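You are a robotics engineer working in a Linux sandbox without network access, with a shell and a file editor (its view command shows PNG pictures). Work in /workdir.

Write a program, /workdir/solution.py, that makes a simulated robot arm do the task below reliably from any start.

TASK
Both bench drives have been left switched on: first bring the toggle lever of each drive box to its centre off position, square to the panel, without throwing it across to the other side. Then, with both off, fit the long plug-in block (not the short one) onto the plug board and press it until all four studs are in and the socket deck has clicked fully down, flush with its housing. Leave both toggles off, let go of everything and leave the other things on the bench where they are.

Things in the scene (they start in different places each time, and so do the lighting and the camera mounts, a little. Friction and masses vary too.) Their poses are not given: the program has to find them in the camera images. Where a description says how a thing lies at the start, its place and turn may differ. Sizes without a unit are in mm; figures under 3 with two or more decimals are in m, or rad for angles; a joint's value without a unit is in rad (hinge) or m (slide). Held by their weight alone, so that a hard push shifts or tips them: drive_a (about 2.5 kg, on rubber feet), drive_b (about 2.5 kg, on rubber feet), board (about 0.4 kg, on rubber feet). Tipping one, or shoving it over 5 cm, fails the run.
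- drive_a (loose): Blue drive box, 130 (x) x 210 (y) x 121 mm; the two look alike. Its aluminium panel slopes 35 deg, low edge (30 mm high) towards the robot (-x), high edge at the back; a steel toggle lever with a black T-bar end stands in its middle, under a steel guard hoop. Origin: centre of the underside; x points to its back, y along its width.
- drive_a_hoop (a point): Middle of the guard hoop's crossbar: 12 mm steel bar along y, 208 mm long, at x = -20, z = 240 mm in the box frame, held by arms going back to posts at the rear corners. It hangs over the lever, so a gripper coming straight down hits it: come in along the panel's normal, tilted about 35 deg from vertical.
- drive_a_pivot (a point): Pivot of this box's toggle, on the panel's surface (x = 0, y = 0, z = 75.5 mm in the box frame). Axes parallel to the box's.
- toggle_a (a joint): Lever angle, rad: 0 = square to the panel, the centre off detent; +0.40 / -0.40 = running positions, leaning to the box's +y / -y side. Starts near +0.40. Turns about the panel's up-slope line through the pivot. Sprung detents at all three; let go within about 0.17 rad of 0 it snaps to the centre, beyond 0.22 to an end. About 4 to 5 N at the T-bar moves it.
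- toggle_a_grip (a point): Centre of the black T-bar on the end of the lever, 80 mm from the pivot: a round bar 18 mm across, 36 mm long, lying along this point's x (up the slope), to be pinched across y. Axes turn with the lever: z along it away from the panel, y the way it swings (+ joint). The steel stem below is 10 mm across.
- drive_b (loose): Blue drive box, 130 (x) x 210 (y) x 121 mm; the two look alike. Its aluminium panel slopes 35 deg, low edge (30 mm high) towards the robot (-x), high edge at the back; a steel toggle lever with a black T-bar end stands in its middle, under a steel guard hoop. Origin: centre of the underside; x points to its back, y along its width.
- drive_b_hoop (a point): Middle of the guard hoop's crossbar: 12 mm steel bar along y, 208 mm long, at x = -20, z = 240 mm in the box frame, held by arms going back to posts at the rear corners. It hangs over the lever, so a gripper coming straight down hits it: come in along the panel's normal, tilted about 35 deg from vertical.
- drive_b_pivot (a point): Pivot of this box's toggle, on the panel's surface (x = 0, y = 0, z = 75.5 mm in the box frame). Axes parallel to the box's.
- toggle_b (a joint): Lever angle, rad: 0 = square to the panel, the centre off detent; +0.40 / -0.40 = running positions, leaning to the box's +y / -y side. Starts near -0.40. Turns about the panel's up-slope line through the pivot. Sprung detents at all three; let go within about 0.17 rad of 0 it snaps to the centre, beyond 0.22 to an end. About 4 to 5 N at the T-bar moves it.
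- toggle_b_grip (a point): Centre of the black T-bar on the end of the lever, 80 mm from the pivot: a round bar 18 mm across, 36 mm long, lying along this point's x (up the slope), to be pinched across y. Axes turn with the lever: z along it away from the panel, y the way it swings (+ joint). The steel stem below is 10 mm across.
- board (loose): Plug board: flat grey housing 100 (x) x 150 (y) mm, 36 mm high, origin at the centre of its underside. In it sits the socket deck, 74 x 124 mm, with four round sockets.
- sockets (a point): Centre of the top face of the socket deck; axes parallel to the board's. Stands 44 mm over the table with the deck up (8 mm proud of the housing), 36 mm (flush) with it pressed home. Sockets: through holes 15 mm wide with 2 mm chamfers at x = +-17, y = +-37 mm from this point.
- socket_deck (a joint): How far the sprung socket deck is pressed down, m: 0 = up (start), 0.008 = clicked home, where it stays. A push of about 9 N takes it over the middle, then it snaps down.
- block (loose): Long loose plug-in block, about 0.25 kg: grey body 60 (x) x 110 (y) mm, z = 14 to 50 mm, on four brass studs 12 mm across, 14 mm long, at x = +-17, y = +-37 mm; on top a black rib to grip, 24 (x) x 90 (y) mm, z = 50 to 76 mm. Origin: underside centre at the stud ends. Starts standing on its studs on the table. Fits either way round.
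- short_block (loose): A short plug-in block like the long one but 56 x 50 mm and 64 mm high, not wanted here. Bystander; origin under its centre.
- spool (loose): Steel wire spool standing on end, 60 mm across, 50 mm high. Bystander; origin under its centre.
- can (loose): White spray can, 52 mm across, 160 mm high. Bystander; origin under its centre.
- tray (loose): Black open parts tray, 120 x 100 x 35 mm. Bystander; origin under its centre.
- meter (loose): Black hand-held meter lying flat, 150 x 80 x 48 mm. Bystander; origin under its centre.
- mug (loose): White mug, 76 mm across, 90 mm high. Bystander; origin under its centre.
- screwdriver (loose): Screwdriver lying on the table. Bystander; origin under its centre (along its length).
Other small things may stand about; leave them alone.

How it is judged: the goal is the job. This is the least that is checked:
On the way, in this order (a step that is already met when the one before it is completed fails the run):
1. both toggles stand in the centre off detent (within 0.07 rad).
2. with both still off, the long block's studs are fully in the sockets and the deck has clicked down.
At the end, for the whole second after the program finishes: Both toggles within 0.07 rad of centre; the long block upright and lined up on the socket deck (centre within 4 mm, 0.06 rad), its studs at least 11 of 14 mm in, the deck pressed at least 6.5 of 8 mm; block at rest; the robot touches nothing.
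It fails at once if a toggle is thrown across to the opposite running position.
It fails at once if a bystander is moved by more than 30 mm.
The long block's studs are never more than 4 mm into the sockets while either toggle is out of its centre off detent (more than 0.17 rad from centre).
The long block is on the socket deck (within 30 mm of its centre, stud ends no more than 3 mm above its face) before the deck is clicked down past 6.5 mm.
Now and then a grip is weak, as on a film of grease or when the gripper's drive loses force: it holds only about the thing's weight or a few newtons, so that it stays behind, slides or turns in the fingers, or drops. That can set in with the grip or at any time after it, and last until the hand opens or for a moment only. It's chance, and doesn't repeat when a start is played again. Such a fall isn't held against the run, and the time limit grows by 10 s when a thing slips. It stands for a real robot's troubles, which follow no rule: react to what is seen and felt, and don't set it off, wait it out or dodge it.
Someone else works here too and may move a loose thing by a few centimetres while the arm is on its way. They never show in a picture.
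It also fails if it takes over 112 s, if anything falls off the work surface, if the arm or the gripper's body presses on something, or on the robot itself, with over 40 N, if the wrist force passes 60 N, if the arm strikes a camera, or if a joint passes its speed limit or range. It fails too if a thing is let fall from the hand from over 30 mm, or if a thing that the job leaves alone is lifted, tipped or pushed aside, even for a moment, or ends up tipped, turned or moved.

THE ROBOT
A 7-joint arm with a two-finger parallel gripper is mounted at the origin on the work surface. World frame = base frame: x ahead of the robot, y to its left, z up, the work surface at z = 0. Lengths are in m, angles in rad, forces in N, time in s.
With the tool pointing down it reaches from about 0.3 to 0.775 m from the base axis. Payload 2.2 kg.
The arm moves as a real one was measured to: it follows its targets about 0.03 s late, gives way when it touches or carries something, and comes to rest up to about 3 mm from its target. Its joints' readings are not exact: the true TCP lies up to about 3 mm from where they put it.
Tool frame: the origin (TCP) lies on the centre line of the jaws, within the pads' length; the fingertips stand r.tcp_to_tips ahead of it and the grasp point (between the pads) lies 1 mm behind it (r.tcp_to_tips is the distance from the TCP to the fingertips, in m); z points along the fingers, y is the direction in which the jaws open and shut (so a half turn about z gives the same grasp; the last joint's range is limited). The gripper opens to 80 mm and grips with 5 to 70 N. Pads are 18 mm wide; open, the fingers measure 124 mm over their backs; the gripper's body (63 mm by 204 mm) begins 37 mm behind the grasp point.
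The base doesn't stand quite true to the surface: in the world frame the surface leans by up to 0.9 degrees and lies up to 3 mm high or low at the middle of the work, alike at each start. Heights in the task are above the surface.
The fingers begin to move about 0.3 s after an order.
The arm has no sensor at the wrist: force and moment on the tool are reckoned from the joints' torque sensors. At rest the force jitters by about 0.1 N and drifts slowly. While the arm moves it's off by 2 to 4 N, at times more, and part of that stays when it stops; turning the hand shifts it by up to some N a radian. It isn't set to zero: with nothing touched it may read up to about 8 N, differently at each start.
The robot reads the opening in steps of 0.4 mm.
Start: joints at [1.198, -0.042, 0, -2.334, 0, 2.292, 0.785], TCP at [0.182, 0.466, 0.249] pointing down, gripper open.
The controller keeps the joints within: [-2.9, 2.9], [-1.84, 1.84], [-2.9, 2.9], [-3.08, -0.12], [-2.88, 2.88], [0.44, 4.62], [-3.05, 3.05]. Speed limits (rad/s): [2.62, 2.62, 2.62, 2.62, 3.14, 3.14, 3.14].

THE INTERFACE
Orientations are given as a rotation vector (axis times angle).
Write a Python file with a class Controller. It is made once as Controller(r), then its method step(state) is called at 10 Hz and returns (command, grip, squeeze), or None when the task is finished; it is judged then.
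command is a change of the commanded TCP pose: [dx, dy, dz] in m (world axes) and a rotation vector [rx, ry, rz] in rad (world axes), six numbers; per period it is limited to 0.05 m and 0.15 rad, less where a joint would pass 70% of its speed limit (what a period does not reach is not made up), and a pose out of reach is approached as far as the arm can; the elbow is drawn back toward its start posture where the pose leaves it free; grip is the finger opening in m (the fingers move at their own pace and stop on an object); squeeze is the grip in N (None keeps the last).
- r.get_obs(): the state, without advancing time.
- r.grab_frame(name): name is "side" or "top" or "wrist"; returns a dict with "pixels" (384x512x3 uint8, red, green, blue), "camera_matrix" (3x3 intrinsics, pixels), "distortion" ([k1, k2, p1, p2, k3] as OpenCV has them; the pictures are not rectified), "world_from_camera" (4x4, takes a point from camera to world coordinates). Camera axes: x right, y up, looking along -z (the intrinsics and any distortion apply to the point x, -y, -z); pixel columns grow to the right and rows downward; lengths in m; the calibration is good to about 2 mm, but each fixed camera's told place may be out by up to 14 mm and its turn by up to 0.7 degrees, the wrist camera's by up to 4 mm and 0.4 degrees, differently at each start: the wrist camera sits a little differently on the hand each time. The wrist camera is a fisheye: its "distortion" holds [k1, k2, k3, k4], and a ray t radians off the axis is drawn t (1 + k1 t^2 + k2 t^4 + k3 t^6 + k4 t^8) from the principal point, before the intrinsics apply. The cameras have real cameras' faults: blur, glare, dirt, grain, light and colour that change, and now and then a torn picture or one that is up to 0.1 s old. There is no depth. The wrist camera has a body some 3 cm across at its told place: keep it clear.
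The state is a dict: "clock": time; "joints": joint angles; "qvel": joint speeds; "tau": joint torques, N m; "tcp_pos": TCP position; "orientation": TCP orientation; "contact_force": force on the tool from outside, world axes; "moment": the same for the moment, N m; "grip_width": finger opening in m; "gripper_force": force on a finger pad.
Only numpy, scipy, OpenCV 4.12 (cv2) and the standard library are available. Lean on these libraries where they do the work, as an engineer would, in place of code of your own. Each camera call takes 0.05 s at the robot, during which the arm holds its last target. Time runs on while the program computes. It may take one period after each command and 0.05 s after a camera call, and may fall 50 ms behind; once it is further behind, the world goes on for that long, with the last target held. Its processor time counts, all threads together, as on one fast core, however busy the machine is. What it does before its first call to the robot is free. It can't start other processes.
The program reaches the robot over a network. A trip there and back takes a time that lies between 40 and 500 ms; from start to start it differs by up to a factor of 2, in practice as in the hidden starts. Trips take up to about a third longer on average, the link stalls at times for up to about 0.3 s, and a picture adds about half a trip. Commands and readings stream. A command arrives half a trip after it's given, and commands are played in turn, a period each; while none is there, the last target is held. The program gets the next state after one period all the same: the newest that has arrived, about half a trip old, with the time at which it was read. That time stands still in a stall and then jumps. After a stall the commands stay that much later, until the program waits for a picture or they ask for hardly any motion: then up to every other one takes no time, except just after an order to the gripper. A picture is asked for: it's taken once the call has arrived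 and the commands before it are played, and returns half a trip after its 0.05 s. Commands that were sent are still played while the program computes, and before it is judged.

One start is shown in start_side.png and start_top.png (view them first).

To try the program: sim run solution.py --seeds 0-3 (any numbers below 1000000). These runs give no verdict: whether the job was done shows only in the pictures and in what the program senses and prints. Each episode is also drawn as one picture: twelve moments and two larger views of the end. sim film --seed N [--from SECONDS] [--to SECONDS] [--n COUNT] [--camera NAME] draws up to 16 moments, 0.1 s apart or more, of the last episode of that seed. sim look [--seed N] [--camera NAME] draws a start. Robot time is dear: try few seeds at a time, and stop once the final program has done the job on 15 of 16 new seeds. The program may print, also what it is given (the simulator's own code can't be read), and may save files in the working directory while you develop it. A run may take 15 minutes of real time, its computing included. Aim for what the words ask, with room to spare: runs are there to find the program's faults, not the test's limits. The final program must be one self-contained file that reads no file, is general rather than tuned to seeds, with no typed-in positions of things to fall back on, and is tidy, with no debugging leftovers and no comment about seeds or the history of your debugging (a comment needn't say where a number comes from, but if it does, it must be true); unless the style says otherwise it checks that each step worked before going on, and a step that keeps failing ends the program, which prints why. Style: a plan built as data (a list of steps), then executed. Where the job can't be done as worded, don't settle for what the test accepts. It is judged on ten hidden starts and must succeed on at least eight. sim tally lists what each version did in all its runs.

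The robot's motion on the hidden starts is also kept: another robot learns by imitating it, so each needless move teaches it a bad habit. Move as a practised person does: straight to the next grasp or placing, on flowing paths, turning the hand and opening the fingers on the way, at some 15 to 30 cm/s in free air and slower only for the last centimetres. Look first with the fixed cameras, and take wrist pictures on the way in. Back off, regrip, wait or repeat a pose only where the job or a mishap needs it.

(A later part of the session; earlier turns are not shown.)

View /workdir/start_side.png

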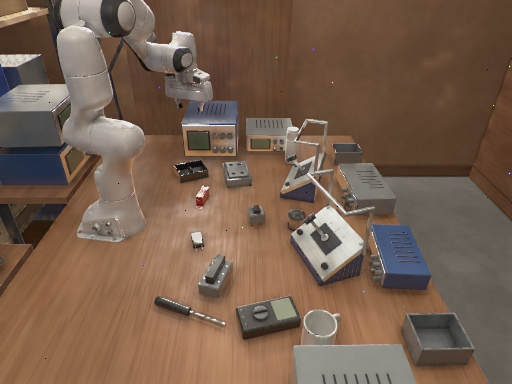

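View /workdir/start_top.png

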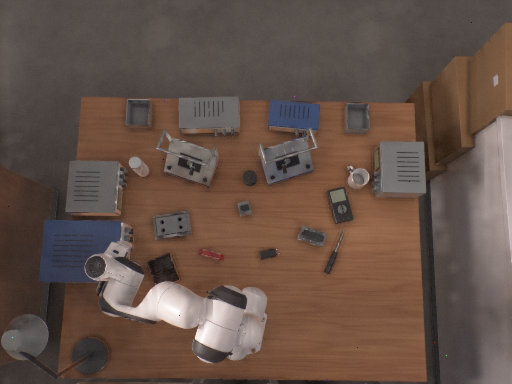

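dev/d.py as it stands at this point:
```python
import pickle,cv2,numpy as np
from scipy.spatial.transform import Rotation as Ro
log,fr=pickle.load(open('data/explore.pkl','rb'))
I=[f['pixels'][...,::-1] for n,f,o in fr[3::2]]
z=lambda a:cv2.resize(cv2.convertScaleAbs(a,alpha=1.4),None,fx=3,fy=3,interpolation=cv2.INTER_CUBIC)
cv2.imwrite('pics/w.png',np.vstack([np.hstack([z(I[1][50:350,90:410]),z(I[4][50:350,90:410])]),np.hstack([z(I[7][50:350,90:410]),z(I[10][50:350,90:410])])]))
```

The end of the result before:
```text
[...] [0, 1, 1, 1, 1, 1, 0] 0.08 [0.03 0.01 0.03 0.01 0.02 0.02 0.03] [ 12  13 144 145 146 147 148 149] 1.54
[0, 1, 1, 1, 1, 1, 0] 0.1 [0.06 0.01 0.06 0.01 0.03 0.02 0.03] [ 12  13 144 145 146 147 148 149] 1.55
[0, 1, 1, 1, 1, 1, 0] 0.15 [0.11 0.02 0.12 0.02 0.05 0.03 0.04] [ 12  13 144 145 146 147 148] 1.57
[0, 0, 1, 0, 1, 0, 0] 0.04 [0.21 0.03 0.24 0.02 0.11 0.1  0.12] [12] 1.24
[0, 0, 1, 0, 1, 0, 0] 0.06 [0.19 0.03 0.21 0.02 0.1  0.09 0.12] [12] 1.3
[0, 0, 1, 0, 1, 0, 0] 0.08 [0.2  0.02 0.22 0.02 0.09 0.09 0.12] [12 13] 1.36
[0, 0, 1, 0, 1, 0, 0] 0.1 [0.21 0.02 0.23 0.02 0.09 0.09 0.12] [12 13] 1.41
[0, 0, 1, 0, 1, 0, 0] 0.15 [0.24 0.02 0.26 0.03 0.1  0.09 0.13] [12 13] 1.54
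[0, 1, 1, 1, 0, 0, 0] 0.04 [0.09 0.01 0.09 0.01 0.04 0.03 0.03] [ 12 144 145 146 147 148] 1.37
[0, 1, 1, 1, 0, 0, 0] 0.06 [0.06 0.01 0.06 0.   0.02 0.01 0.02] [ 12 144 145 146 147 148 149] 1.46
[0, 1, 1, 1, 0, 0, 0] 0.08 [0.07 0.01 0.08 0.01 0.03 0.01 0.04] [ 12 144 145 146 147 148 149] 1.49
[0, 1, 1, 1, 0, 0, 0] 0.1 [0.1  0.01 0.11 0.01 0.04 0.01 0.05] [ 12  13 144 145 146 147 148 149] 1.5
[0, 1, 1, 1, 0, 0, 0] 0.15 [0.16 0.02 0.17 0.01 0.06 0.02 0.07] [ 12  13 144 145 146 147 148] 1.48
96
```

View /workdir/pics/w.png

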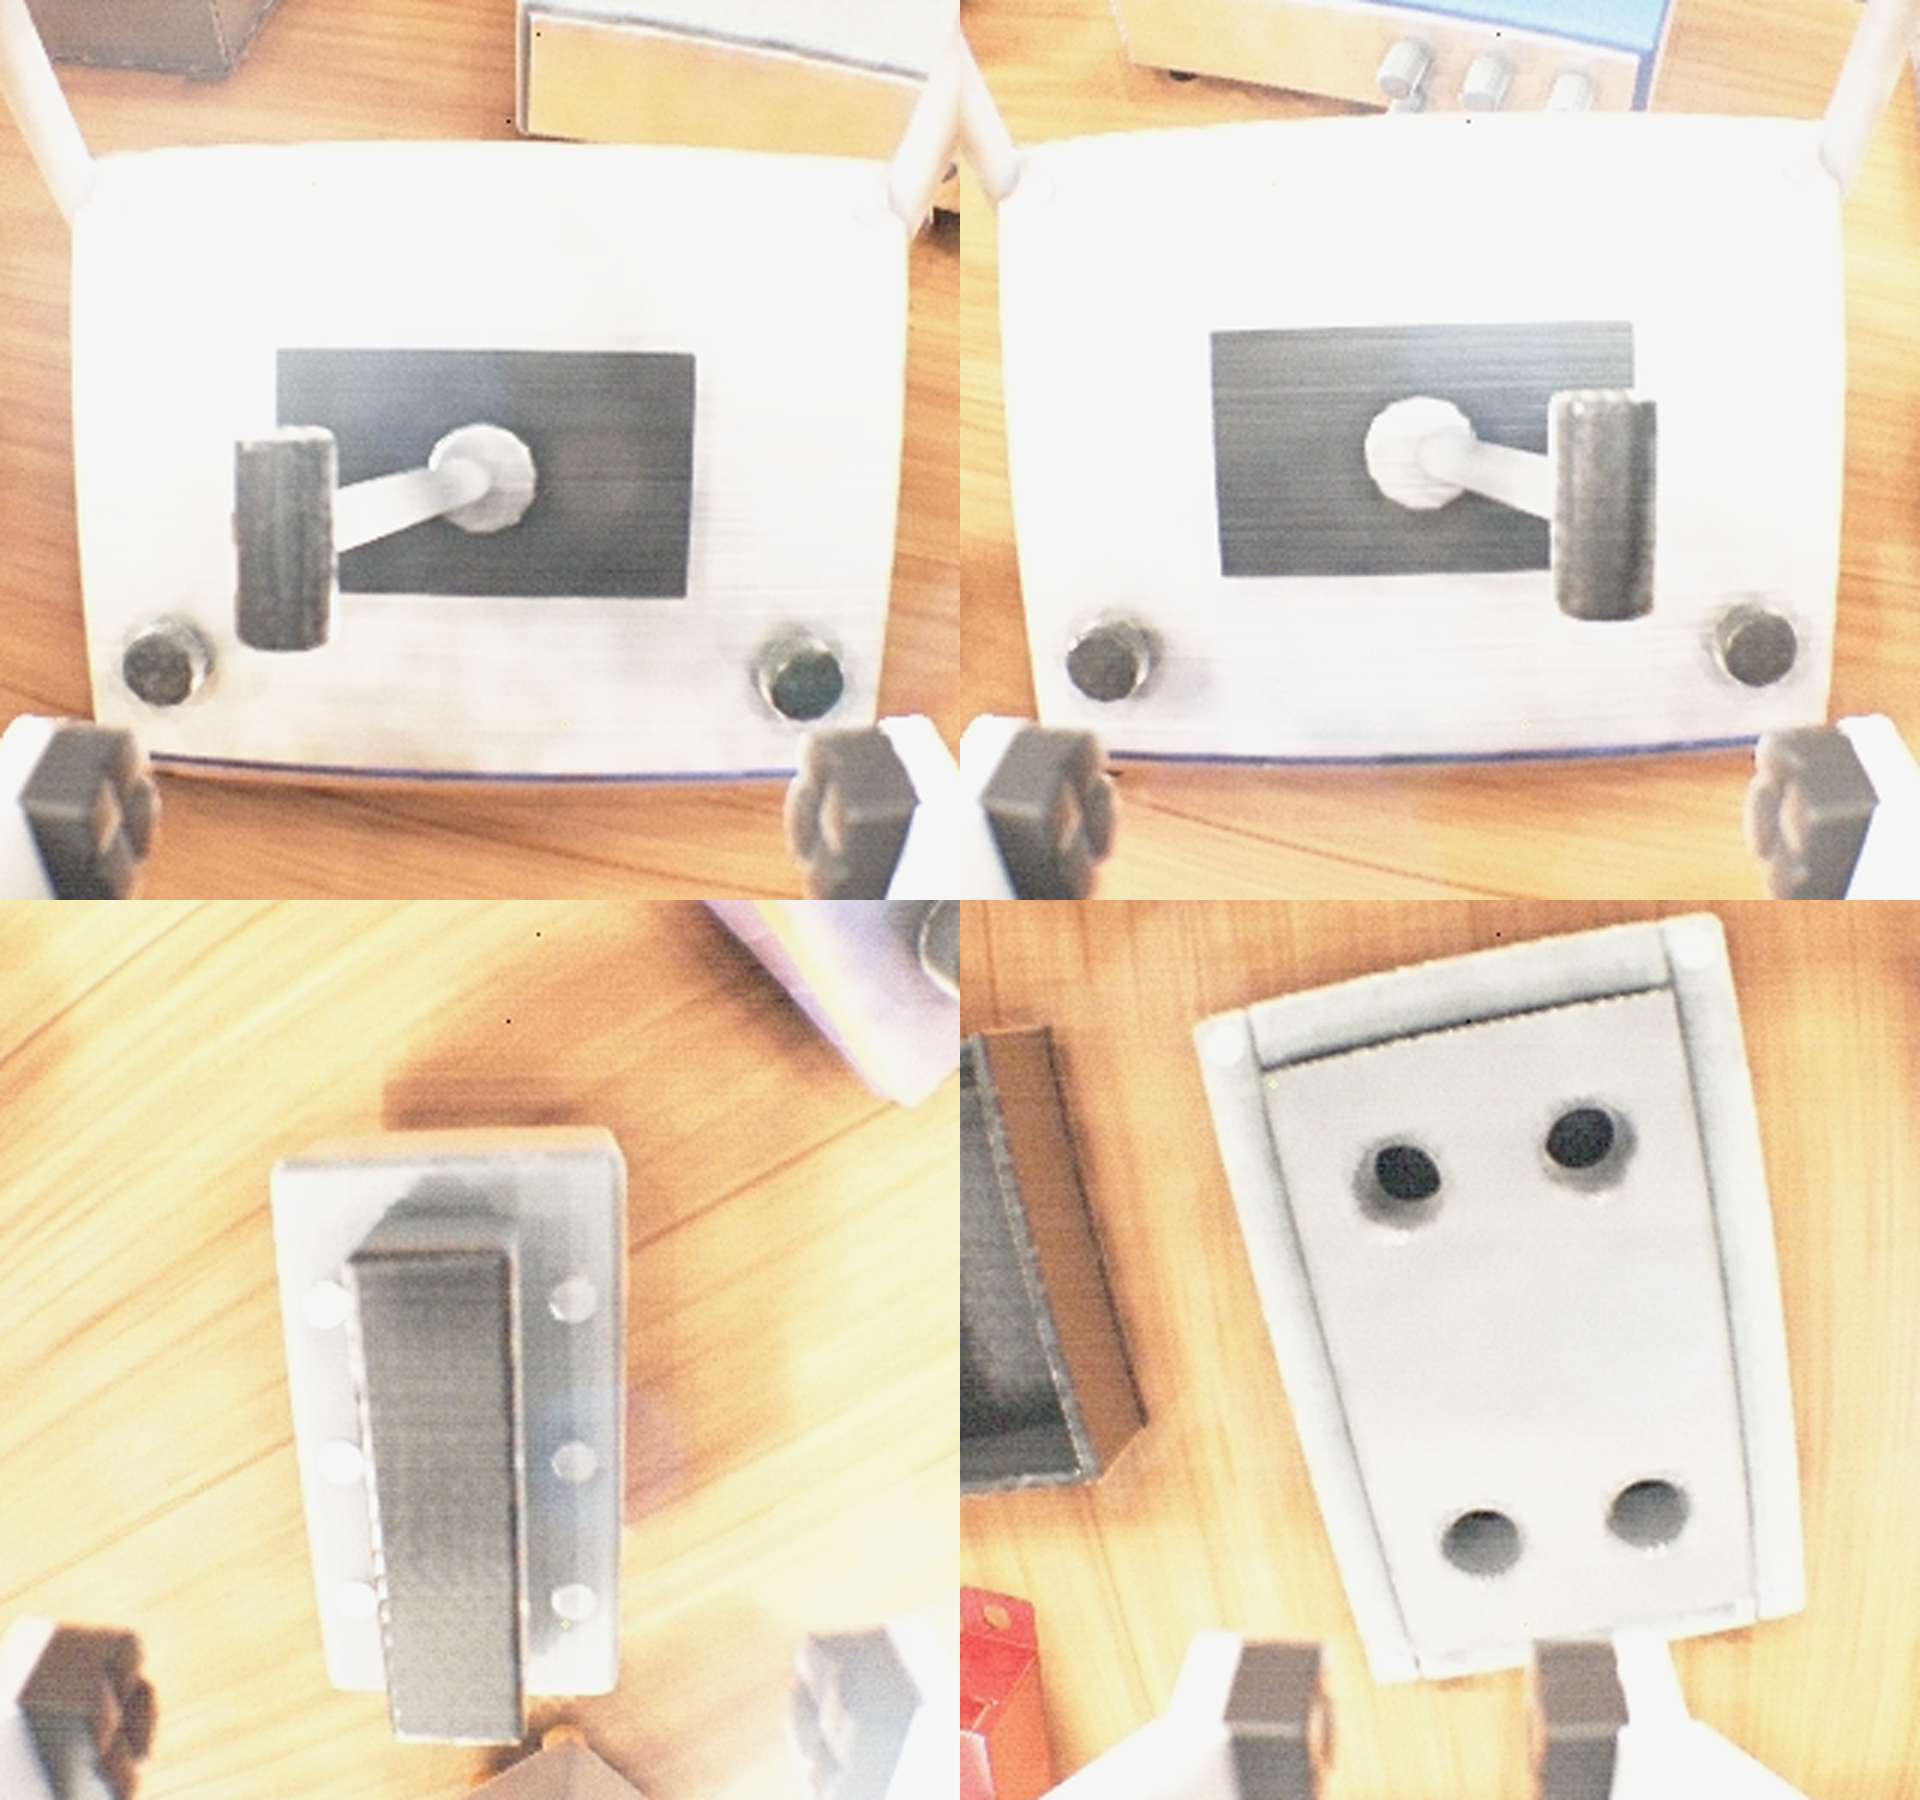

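```bash
cd /workdir; cat > dev/vision.py <<'E'
"""Switch both bench drives off, then press the long block into the plug board.

Things are found by matching their edge models to pictures: roughly in the two
fixed cameras, then closely in the wrist camera on the way in. The job is the
list of steps in PLAN; each step checks its outcome and is tried again if need be.
Poses are 4x4 matrices; lengths are in m unless multiplied by MM.
"""
from collections import deque, namedtuple

import cv2
import numpy as np
from scipy.interpolate import BSpline
from scipy.ndimage import gaussian_filter1d, maximum_filter, maximum_filter1d
from scipy.spatial.transform import Rotation

cv2.setNumThreads(1)
MM = 1e-3
UP = np.array([0.0, 0.0, 1.0])


# ------------------------------------------------------------------ geometry

def pose(position=(0, 0, 0), turn=(0, 0, 0)):
    out = np.eye(4)
    out[:3, :3] = cv2.Rodrigues(np.array(turn, float))[0]
    out[:3, 3] = position
    return out


def apply(frame, points):
    return np.asarray(points) @ frame[:3, :3].T + frame[:3, 3]


def shifted(frame, offset):
    return pose(offset) @ frame


def nudged(frame, change):
    """The frame after a shift and a turn about its own origin, in world axes."""
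    out = pose(turn=change[3:]) @ frame
    out[:3, 3] = frame[:3, 3] + change[:3]
    return out


def change_between(a, b):
    """The change for which nudged(a, change) is b."""
    turn = Rotation.from_matrix(b[:3, :3] @ a[:3, :3].T).as_rotvec()
    return np.r_[b[:3, 3] - a[:3, 3], turn]


def distance(a, b):
    return np.linalg.norm(a[:3, 3] - b[:3, 3])


def yaw_of(frame):
    return np.arctan2(frame[1, 0], frame[0, 0])


def unit(v):
    return v / (np.linalg.norm(v, axis=-1, keepdims=True) + 1e-12)


def span(half, step):
    n = round(half / step)
    return step * np.arange(-n, n + 1)


# --------------------------------------------------------------- edge models

ANY, DARK, BRIGHT = 0, 1, -1     # how the inside of an outline looks beside the outside
ORIGIN = np.eye(4)
HALF_TURN = pose(turn=np.pi * UP)
SLOPE = np.radians(35)
PANEL = pose((0, 0, 75.5 * MM), (0, -SLOPE, 0))    # x up the slope, z out of the panel
LEVER_LENGTH = 80 * MM
LEVER_ON = 0.40
DECK_HEIGHT = 44 * MM
DECK_TRAVEL = 8 * MM
STUD_LENGTH = 14 * MM
SOCKETS = [(x, y) for x in (-17, 17) for y in (-37, 37)]


def cuboid(low, high, frame=ORIGIN):
    """A box, given in mm, as six planes that are negative inside."""
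    planes = np.c_[np.r_[np.eye(3), -np.eye(3)], np.r_[-np.array(high), low] * MM]
    return planes @ np.linalg.inv(frame)


def hidden(points, eye, solids):
    """Which of the points have one of the convex solids between them and the eye."""
    out = np.zeros(len(points), bool)
    for planes in solids:
        start = points @ planes[:, :3].T + planes[:, 3] + 0.3 * MM
        rate = (eye - points) @ planes[:, :3].T + 1e-12
        cross = -start / rate
        out |= np.where(rate < 0, cross, 0).max(1) < np.where(rate > 0, cross, 1).min(1)
    return out


class Model:
    """A thing's edges as sample points, and the solids that can hide them. Built in mm."""

    def __init__(self, spacing):
        self.spacing = spacing
        self.points, self.tangents = np.zeros((0, 3)), np.zeros((0, 3))
        self.radii, self.shades = np.zeros(0), np.zeros(0)
        self.solids = []

    def add(self, points, tangents, shade, frame, radius=0):
        tangents = np.broadcast_to(tangents, points.shape) @ frame[:3, :3].T
        self.points = np.r_[self.points, apply(frame, points * MM)]
        self.tangents = np.r_[self.tangents, tangents]
        self.radii = np.r_[self.radii, np.full(len(points), radius * MM)]
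        self.shades = np.r_[self.shades, np.full(len(points), shade)]

    def line(self, a, b, shade=ANY, frame=ORIGIN, radius=0, density=1):
        a, b = np.array(a, float), np.array(b, float)
        n = max(2, round(np.linalg.norm(b - a) * density / self.spacing))
        self.add(a + np.outer((np.arange(n) + 0.5) / n, b - a), unit(b - a), shade, frame, radius)

    def rod(self, a, b, radius, shade=ANY, density=1):
        self.line(a, b, shade, ORIGIN, radius, density)
        self.line(b, a, shade, ORIGIN, radius, density)

    def rectangle(self, x, y, z, shade=ANY, frame=ORIGIN, density=1):
        corners = [(x, y, z), (-x, y, z), (-x, -y, z), (x, -y, z)]
        for i in range(4):
            self.line(corners[i - 1], corners[i], shade, frame, density=density)

    def circle(self, centre, radius, shade, frame=ORIGIN, density=1):
        n = max(6, round(2 * np.pi * radius * density / self.spacing))
        angles = np.arange(n) * 2 * np.pi / n
        rays = np.c_[np.cos(angles), np.sin(angles), np.zeros(n)]
        self.add(centre + radius * rays, np.cross(UP, rays), shade, frame)

    def seen_from(self, eye):
        """Points, tangents and shades of the edges in sight, in the model's frame."""
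        outward = unit(np.cross(self.tangents, eye - self.points))
        points = self.points + self.radii[:, None] * outward
        keep = ~hidden(points, eye, self.solids)
        return points[keep], self.tangents[keep], self.shades[keep]


def drive_model(spacing):
    model = Model(spacing)
    model.rectangle(79.3, 105, 0, ANY, PANEL, density=0.5)
    model.rectangle(30, 50, 0.5, DARK, PANEL)
    model.rod((-20, -98, 240), (-20, 98, 240), 6, density=0.4)
    for side in (-1, 1):
        model.circle((-52, side * 80, 12), 8, DARK, PANEL)
    return model


def lever_model(spacing):
    model = Model(spacing)
    model.rod((-16, 0, 80), (16, 0, 80), 9)
    model.rod((0, 0, 15), (0, 0, 70), 5, BRIGHT, density=0.4)
    for end in (-18, 18):
        model.line((end, -6, 84), (end, 6, 84))
    model.solids = [cuboid((-18, -8, 72), (18, 8, 84))]
    return model


def board_model(spacing):
    model = Model(spacing)
    model.rectangle(50, 75, 36, density=0.8)
    model.rectangle(50, 75, 3, density=0.4)
    model.rectangle(37, 62, 44, density=0.5)
    for x, y in SOCKETS:
        model.circle((x, y, 42.5), 7.8, DARK, density=2)
    model.solids = [cuboid((-50, -75, 3), (50, 75, 36)), cuboid((-37, -62, 30), (37, 62, 42.5))]
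    return model


def block_model(spacing):
    model = Model(spacing)
    model.rectangle(30, 55, 49.5)
    model.rectangle(30, 55, 14.5, density=0.5)
    model.rectangle(12, 45, 75.5)
    model.rectangle(12, 45, 50, DARK, density=0.5)
    model.solids = [cuboid((-30, -55, 14.5), (30, 55, 49.5)), cuboid((-12, -45, 40), (12, 45, 75.5))]
    return model


BUILDERS = {"drive": drive_model, "lever": lever_model, "board": board_model, "block": block_model}
ROUGH = {kind: build(10) for kind, build in BUILDERS.items()}
FINE = {kind: build(2.5) for kind, build in BUILDERS.items()}


# -------------------------------------------------------------------- vision

class View:
    """One picture, rectified, in which models can be searched for and fitted."""
    DIRECTIONS = 16

    def __init__(self, frame, fisheye=False):
        matrix = np.array(frame["camera_matrix"], float)
        lens = np.array(frame["distortion"], float)
        height, width = frame["pixels"].shape[:2]
        margin = 64 if fisheye else 0
        self.size = np.array([width, height]) + 2 * margin
        self.matrix = matrix.copy()
        self.matrix[:2, 2] += margin
        rectify = (cv2.fisheye if fisheye else cv2).initUndistortRectifyMap
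        u, v = rectify(matrix, lens, np.eye(3), self.matrix, tuple(self.size), cv2.CV_32FC1)
        self.valid = (u > 3) & (u < width - 4) & (v > 3) & (v < height - 4)
        self.valid[[0, -1]] = self.valid[:, [0, -1]] = False
        rgb = cv2.remap(np.float32(frame["pixels"]), u, v, cv2.INTER_LINEAR, borderMode=cv2.BORDER_REPLICATE)
        self.image = cv2.transform(rgb, np.float32([[0.3, 0.4, 0.3], [0.8, 0, -0.8]]))   # brightness, warmth
        self.camera = np.array(frame["world_from_camera"]) @ np.diag([1.0, -1, -1, 1])
        self.eye = self.camera[:3, 3]
        self.projection = self.matrix @ np.linalg.inv(self.camera)[:3]
        self.shrink = 4 if fisheye else 1
        self.responses = self.edge_responses()
        self.blockers = []       # solids in front of the scene, in the world frame

    def edge_responses(self):
        """Per pixel and direction, how well an edge (of any shade, or dark inside) fits."""
        image = cv2.resize(self.image, tuple(self.size // self.shrink), interpolation=cv2.INTER_AREA)
        gx, gy = cv2.Sobel(image, -1, 1, 0, scale=1 / 8), cv2.Sobel(image, -1, 0, 1, scale=1 / 8)
        xx, yy, xy = (g[..., 0] + g[..., 1] for g in (gx * gx, gy * gy, gx * gy))
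        level = xx + yy + cv2.blur(np.sqrt(xx + yy), (21, 21)) ** 2 + 1
        maps = [(xx - yy) / level, 2 * xy / level, gx[..., 0] / np.sqrt(level), gy[..., 0] / np.sqrt(level)]
        maps = np.array([cv2.GaussianBlur(m, (0, 0), 0.6) for m in maps])
        maps *= self.valid[::self.shrink, ::self.shrink]
        maps[:, -1] = maps[:, :, -1] = 0
        angles = np.arange(self.DIRECTIONS) * 2 * np.pi / self.DIRECTIONS
        none = np.zeros((self.DIRECTIONS, 2))
        mix = np.r_[np.c_[np.cos(2 * angles), np.sin(2 * angles), none], np.c_[none, np.cos(angles), np.sin(angles)]]
        return np.tensordot(np.float32(mix), maps, 1)

    def project(self, points):
        rays = points @ self.projection[:, :3].T + self.projection[:, 3]
        return rays[:, :2] / np.maximum(rays[:, 2:], 1e-3)

    def outline(self, model, frame):
        """A model's edge points in the world, with their pixels, outward normals and shades."""
        points, tangents, shades = model.seen_from(apply(np.linalg.inv(frame), self.eye))
        ahead = self.project(apply(frame, points + MM * tangents))
        points = apply(frame, points)
        pixels = self.project(points)
        along = unit(ahead - pixels)
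        return points, pixels, np.c_[-along[:, 1], along[:, 0]], shades

    def scores(self, model, frame, offsets):
        """The mean edge response of a model at the frame, shifted by each of the offsets."""
        points, _, normals, shades = self.outline(model, frame)
        turns = np.arctan2(normals[:, 1], normals[:, 0]) / (2 * np.pi) + 0.5 * (shades == BRIGHT)
        layers = np.rint(turns * self.DIRECTIONS).astype(int) % self.DIRECTIONS + self.DIRECTIONS * (shades != ANY)
        projection = np.array([[1, 0, 0.5], [0, 1, 0.5], [0, 0, self.shrink]]) @ self.projection
        rays = np.float32(points @ projection[:, :3].T + projection[:, 3])
        moves = np.float32(projection[:, :3] @ offsets.T)
        _, height, width = self.responses.shape
        starts = np.int32(layers * height * width)[:, None]
        out = []
        for chunk in np.array_split(moves, 1 + len(offsets) // 500, axis=1):
            depth = np.maximum(rays[:, 2:] + chunk[2], 1e-3)
            u = np.int32((rays[:, :1] + chunk[0]) / depth).clip(0, width - 1)
            v = np.int32((rays[:, 1:2] + chunk[1]) / depth).clip(0, height - 1)
            out.append(self.responses.take(starts + v * width + u).mean(0))
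        return np.concatenate(out)

    def search(self, model, centre, reach, yaws, step, count=1):
        """The best separate (score, pose) pairs among level shifts and turns of a pose."""
        xs, ys = np.meshgrid(span(reach[0], step), span(reach[1], step), indexing="ij")
        offsets = np.c_[xs.ravel(), ys.ravel(), np.zeros(xs.size)]
        frames = [centre @ pose(turn=yaw * UP) for yaw in yaws]
        scores = np.array([self.scores(model, frame, offsets) for frame in frames])
        best = scores.max(0)
        peaks = np.flatnonzero(best == maximum_filter(best.reshape(xs.shape), 7).ravel())
        peaks = peaks[np.argsort(-best[peaks])[:count]]
        return [(best[i], shifted(frames[scores[:, i].argmax()], offsets[i])) for i in peaks]

    def match(self, model, frame, reach):
        """For each edge point in sight, the way along its normal to an edge of the picture."""
        points, pixels, normals, shades = self.outline(model, frame)
        u, v = np.rint(pixels).clip(0, self.size - 1).astype(int).T
        keep = self.valid[v, u] & ~hidden(points, self.eye, self.blockers)
        points, pixels, normals, shades = points[keep], pixels[keep], normals[keep], shades[keep]
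        if not keep.any():
            return points, normals, np.zeros(0), np.zeros(0)
        steps = span(reach + 3, 0.5)
        probes = pixels[:, None] + steps[:, None] * normals[:, None]
        along = np.c_[normals[:, 1], -normals[:, 0]][:, None]
        profiles = np.mean([cv2.remap(self.image, np.float32(probes + k * along), None, cv2.INTER_LINEAR,
                                      borderMode=cv2.BORDER_REPLICATE) for k in range(-2, 3)], axis=0)
        slopes = 2 * gaussian_filter1d(profiles, 1.8, axis=1, order=1)
        strengths = np.where(shades[:, None] == ANY, np.linalg.norm(slopes, axis=2),
                             np.maximum(shades[:, None] * slopes[..., 0], 0))
        peaks = (strengths == maximum_filter1d(strengths, 3, axis=1)) & (abs(steps) <= reach)
        best = (strengths * peaks / (1 + (1.5 * steps / reach) ** 2)).argmax(1)
        strength = (strengths * peaks)[np.arange(len(best)), best]
        weights = strength ** 2 / (strength ** 2 + (0.3 * np.median(strength)) ** 2 + 1)
        return points, normals, steps[best], weights

    def support(self, model, frame):
        """The share of the edge points in sight that lie on an edge of the picture."""
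        _, _, gaps, weights = self.match(model, frame, 8)
        return weights[abs(gaps) <= 2].sum() / max(len(gaps), 0.15 * len(model.points))

    def fit(self, model, frame, slack, reaches=(10, 8, 6, 4, 3, 3)):
        """Settle a model on the picture's edges. Returns (support, pose).

        slack says how far the pose may be out, along and about its own axes.
        """
        total = np.zeros(6)
        prior = np.diag(1 / np.square(slack))
        for reach in reaches:
            points, normals, gaps, weights = self.match(model, frame, reach)
            axes, pixels = frame[:3, :3].T, self.project(points)
            motions = [*axes, *(np.cross(axis, points - frame[:3, 3]) for axis in axes)]
            rates = np.array([((self.project(points + 1e-5 * m) - pixels) * normals).sum(1) / 1e-5 for m in motions])
            change = np.zeros(6)
            for _ in range(5):
                weighted = rates * weights / (1 + (3 * (gaps - change @ rates) / reach) ** 2) / 9
                change = np.linalg.solve(weighted @ rates.T + prior, weighted @ gaps - prior @ total)
            total += change
            frame = frame @ pose(change[:3], change[3:])
        return self.support(model, frame), frame


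WORK_CENTRE = pose((0.52, 0, 0))     # with WORK_REACH, the part of the bench that the arm can work on
WORK_REACH = (0.26, 0.48)
YAWS = {"drive": span(0.8, 0.08), "board": span(np.pi / 2, np.pi / 28)[1:], "block": span(np.pi / 2, np.pi / 22)[1:]}


def survey(top, side, kind):
    """Places for a kind of thing, best first, as (score, pose), from both fixed views."""
    model, found = ROUGH[kind], []
    for _, frame in top.search(model, WORK_CENTRE, WORK_REACH, YAWS[kind], 5 * MM, count=12):
        score, frame = top.search(model, frame, (4.5 * MM,) * 2, span(0.06, 0.03), 1.5 * MM)[0]
        second, _ = side.search(model, frame, (0.032, 0.048), span(0.05, 0.05), 4 * MM)[0]
        found.append(((score + second) / 2, frame))
    separate = []
    for score, frame in sorted(found, key=lambda item: -item[0]):
        if all(distance(frame, other) > 0.12 for _, other in separate):
            separate.append((score, frame))
    return separate


def lever_frame(drive, angle):
    return drive @ PANEL @ pose(turn=(-angle, 0, 0))


def lever_angle(view, drive):
    """The angle at which a drive's lever fits the picture best. Returns (support, angle)."""
    return max((view.support(FINE["lever"], lever_frame(drive, angle)), angle) for angle in span(0.48, 0.012))
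E
cat > dev/util.py <<'E'
import sys;sys.path.insert(0,'/workdir/dev')
import os;os.environ['OPENBLAS_NUM_THREADS']='1'
from vision import *
import pickle,glob,time
np.set_printoptions(precision=3,suppress=True,linewidth=200)
def draw(v,items,z=1.5):
    g=v.image[...,0];w=v.image[...,1]/1.6
    im=np.dstack([g-w,g,g+w]);im=np.uint8(np.clip(im*240/np.percentile(im,99),0,255));im=cv2.resize(im,None,fx=z,fy=z,interpolation=cv2.INTER_CUBIC)
    for m,f in items:
        P,p,_,_=v.outline(m,f)
        for a in p[~hidden(P,v.eye,v.blockers)]:cv2.circle(im,tuple(np.int32(np.clip((a+.5)*z,-9,9999))),1 if z>1.2 else 0,(0,255,0),-1)
    return im
def mosaic(I,n,f):
    I=I+[I[0]*0]*(-len(I)%n);cv2.imwrite(f,np.vstack([np.hstack(I[i:i+n]) for i in range(0,len(I),n)]))
def pr(f):return '%s %s'%((f[:3,3]*1000).round(1),np.degrees(Rotation.from_matrix(f[:3,:3]).as_euler('ZYX')).round(1))
E
cat > dev/e.py <<'E'
from util import *
log,fr=pickle.load(open('data/explore.pkl','rb'))
t=time.time();top,side=View(fr[0][1]),View(fr[1][1]);S={}
for k in('drive','board','block'):
    S[k]=survey(top,side,k);print(k,time.time()-t,[(round(float(s),2),pr(f)) for s,f in S[k][:3]])
I=[]
for i,(n,f,o) in enumerate(fr[2:]):
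    k,g=[('drive',0)]*6+[('drive',1)]*6+[('block',0)]*4+[('board',0)]*8,0
    k,j=k[i];g=S[k][0][1] if k!='drive' else sorted([x[1] for x in S[k][:2]],key=lambda f:-f[1,3])[j]
    t=time.time();v=View(f,True);t1=time.time()-t
    c=v.search(ROUGH[k],g,(.06,.06),span(.3,.05),3*MM,2);t2=time.time()-t
    s,p=v.fit(FINE[k],c[0][1],[.01,.01,.01,.015,.015,.1]);t3=time.time()-t
    it=[(FINE[k],p)];la=0
    if k=='drive':la=lever_angle(v,p);it.append((FINE['lever'],lever_frame(p,la[1])))
    print(i,k,np.round([c[0][0],c[1][0],s],2),pr(p),np.round(la,2),np.round([t1,t2,t3,time.time()-t],3))
    if i in(3,11,13,15,19,21):I.append(draw(v,it,2)[100:900,200:1100])
mosaic(I,2,'pics/w.png')
E
python3 dev/e.py
```

View /workdir/pics/w.png

```text
drive 0.845388650894165 [(0.64, '[ 631.5 -263.5    0. ] [13.8  0.   0. ]'), (0.57, '[618. 265.   0.] [12.  0.  0.]'), (0.19, '[455.   56.5   0. ] [-4.6  0.   0. ]')]
board 1.4643232822418213 [(0.6, '[431.5 278.5   0. ] [4.7 0.  0. ]'), (0.28, '[ 446.5 -478.     0. ] [93.4  0.   0. ]'), (0.27, '[288.5 305.    0. ] [-83.6   0.    0. ]')]
block 1.8142473697662354 [(0.52, '[532.  -73.5   0. ] [60.7  0.   0. ]'), (0.33, '[ 681.5 -231.5    0. ] [12.9  0.   0. ]'), (0.29, '[412. -50.   0.] [12.9  0.   0. ]')]
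0 drive [0.76 0.38 0.72] [604.3 261.7  -2.9] [13.2  0.6 -0.2] [0.76 0.4 ] [0.019 0.044 0.071 0.149]
1 drive [0.72 0.36 0.71] [604.5 261.7  -3.4] [13.4  0.7 -0.2] [0.83 0.41] [0.019 0.047 0.089 0.182]
2 drive [0.64 0.36 0.71] [604.5 261.9  -3.6] [13.3  0.7 -0.1] [0.75 0.4 ] [0.015 0.039 0.064 0.139]
3 drive [0.64 0.36 0.71] [604.  261.8  -3.2] [13.4  0.7  0. ] [0.72 0.41] [0.015 0.043 0.074 0.192]
4 drive [0.72 0.34 0.72] [604.5 261.4  -3.2] [13.2  0.6 -0.2] [0.89 0.4 ] [0.026 0.064 0.107 0.218]
5 drive [0.71 0.35 0.7 ] [604.6 261.5  -3.2] [13.2  0.5 -0.1] [0.85 0.42] [0.015 0.04  0.068 0.143]
6 drive [0.67 0.32 0.74] [ 623.9 -260.     3.1] [14.6  0.5 -0. ] [ 0.73 -0.4 ] [0.016 0.041 0.069 0.145]
7 drive [0.67 0.34 0.7 ] [ 625.1 -259.7    2.7] [14.6 -0.6  0.1] [ 0.8 -0.4] [0.015 0.04  0.069 0.143]
8 drive [0.56 0.29 0.68] [ 625.  -260.5    3.3] [14.6 -1.1  0.1] [ 0.6 -0.4] [0.016 0.04  0.065 0.14 ]
9 drive [0.59 0.29 0.68] [ 625.1 -260.4    3.2] [14.6 -1.   0.1] [ 0.62 -0.4 ] [0.015 0.039 0.064 0.138]
10 drive [0.68 0.32 0.78] [ 623.4 -259.3    2.9] [14.7  0.8  0.3] [ 0.85 -0.4 ] [0.015 0.041 0.068 0.144]
11 drive [0.68 0.33 0.78] [ 623.4 -259.4    2.9] [14.7  0.8  0.3] [ 0.84 -0.4 ] [0.016 0.041 0.067 0.143]
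12 block [0.61 0.25 0.76] [524.1 -71.3   0.6] [61.1  0.1  0. ] 0 [0.016 0.037 0.06  0.061]
13 block [0.61 0.25 0.72] [524.1 -71.2   0.4] [61.1  0.   0. ] 0 [0.016 0.037 0.059 0.06 ]
14 block [0.62 0.26 0.7 ] [522.8 -72.4   2.5] [61.   0.5  0.4] 0 [0.017 0.039 0.061 0.061]
15 block [0.58 0.25 0.72] [522.9 -72.4   2.3] [61.   0.5  0.2] 0 [0.015 0.037 0.062 0.062]
16 board [0.39 0.2  0.87] [422.5 277.    2.4] [ 6.8 -0.1 -0.2] 0 [0.017 0.044 0.064 0.064]
17 board [0.39 0.22 0.89] [422.7 276.9   2.1] [ 6.7  0.  -0.3] 0 [0.015 0.042 0.064 0.064]
18 board [0.69 0.29 0.8 ] [422.7 277.4   2.3] [ 6.9 -0.   0.1] 0 [0.015 0.042 0.073 0.074]
19 board [0.69 0.29 0.85] [422.7 277.2   1.5] [6.9 0.  0.3] 0 [0.015 0.043 0.085 0.086]
20 board [0.7  0.28 0.82] [422.7 277.    1.5] [ 6.8  0.2 -0.1] 0 [0.018 0.047 0.077 0.078]
21 board [0.7  0.28 0.82] [422.7 277.    1.5] [6.9 0.2 0. ] 0 [0.015 0.044 0.075 0.076]
22 board [0.67 0.28 0.87] [422.7 277.4   1.5] [ 6.8  0.6 -0. ] 0 [0.018 0.045 0.072 0.072]
23 board [0.66 0.28 0.86] [422.6 277.4   1.9] [ 6.7  0.6 -0. ] 0 [0.016 0.044 0.071 0.071]
```

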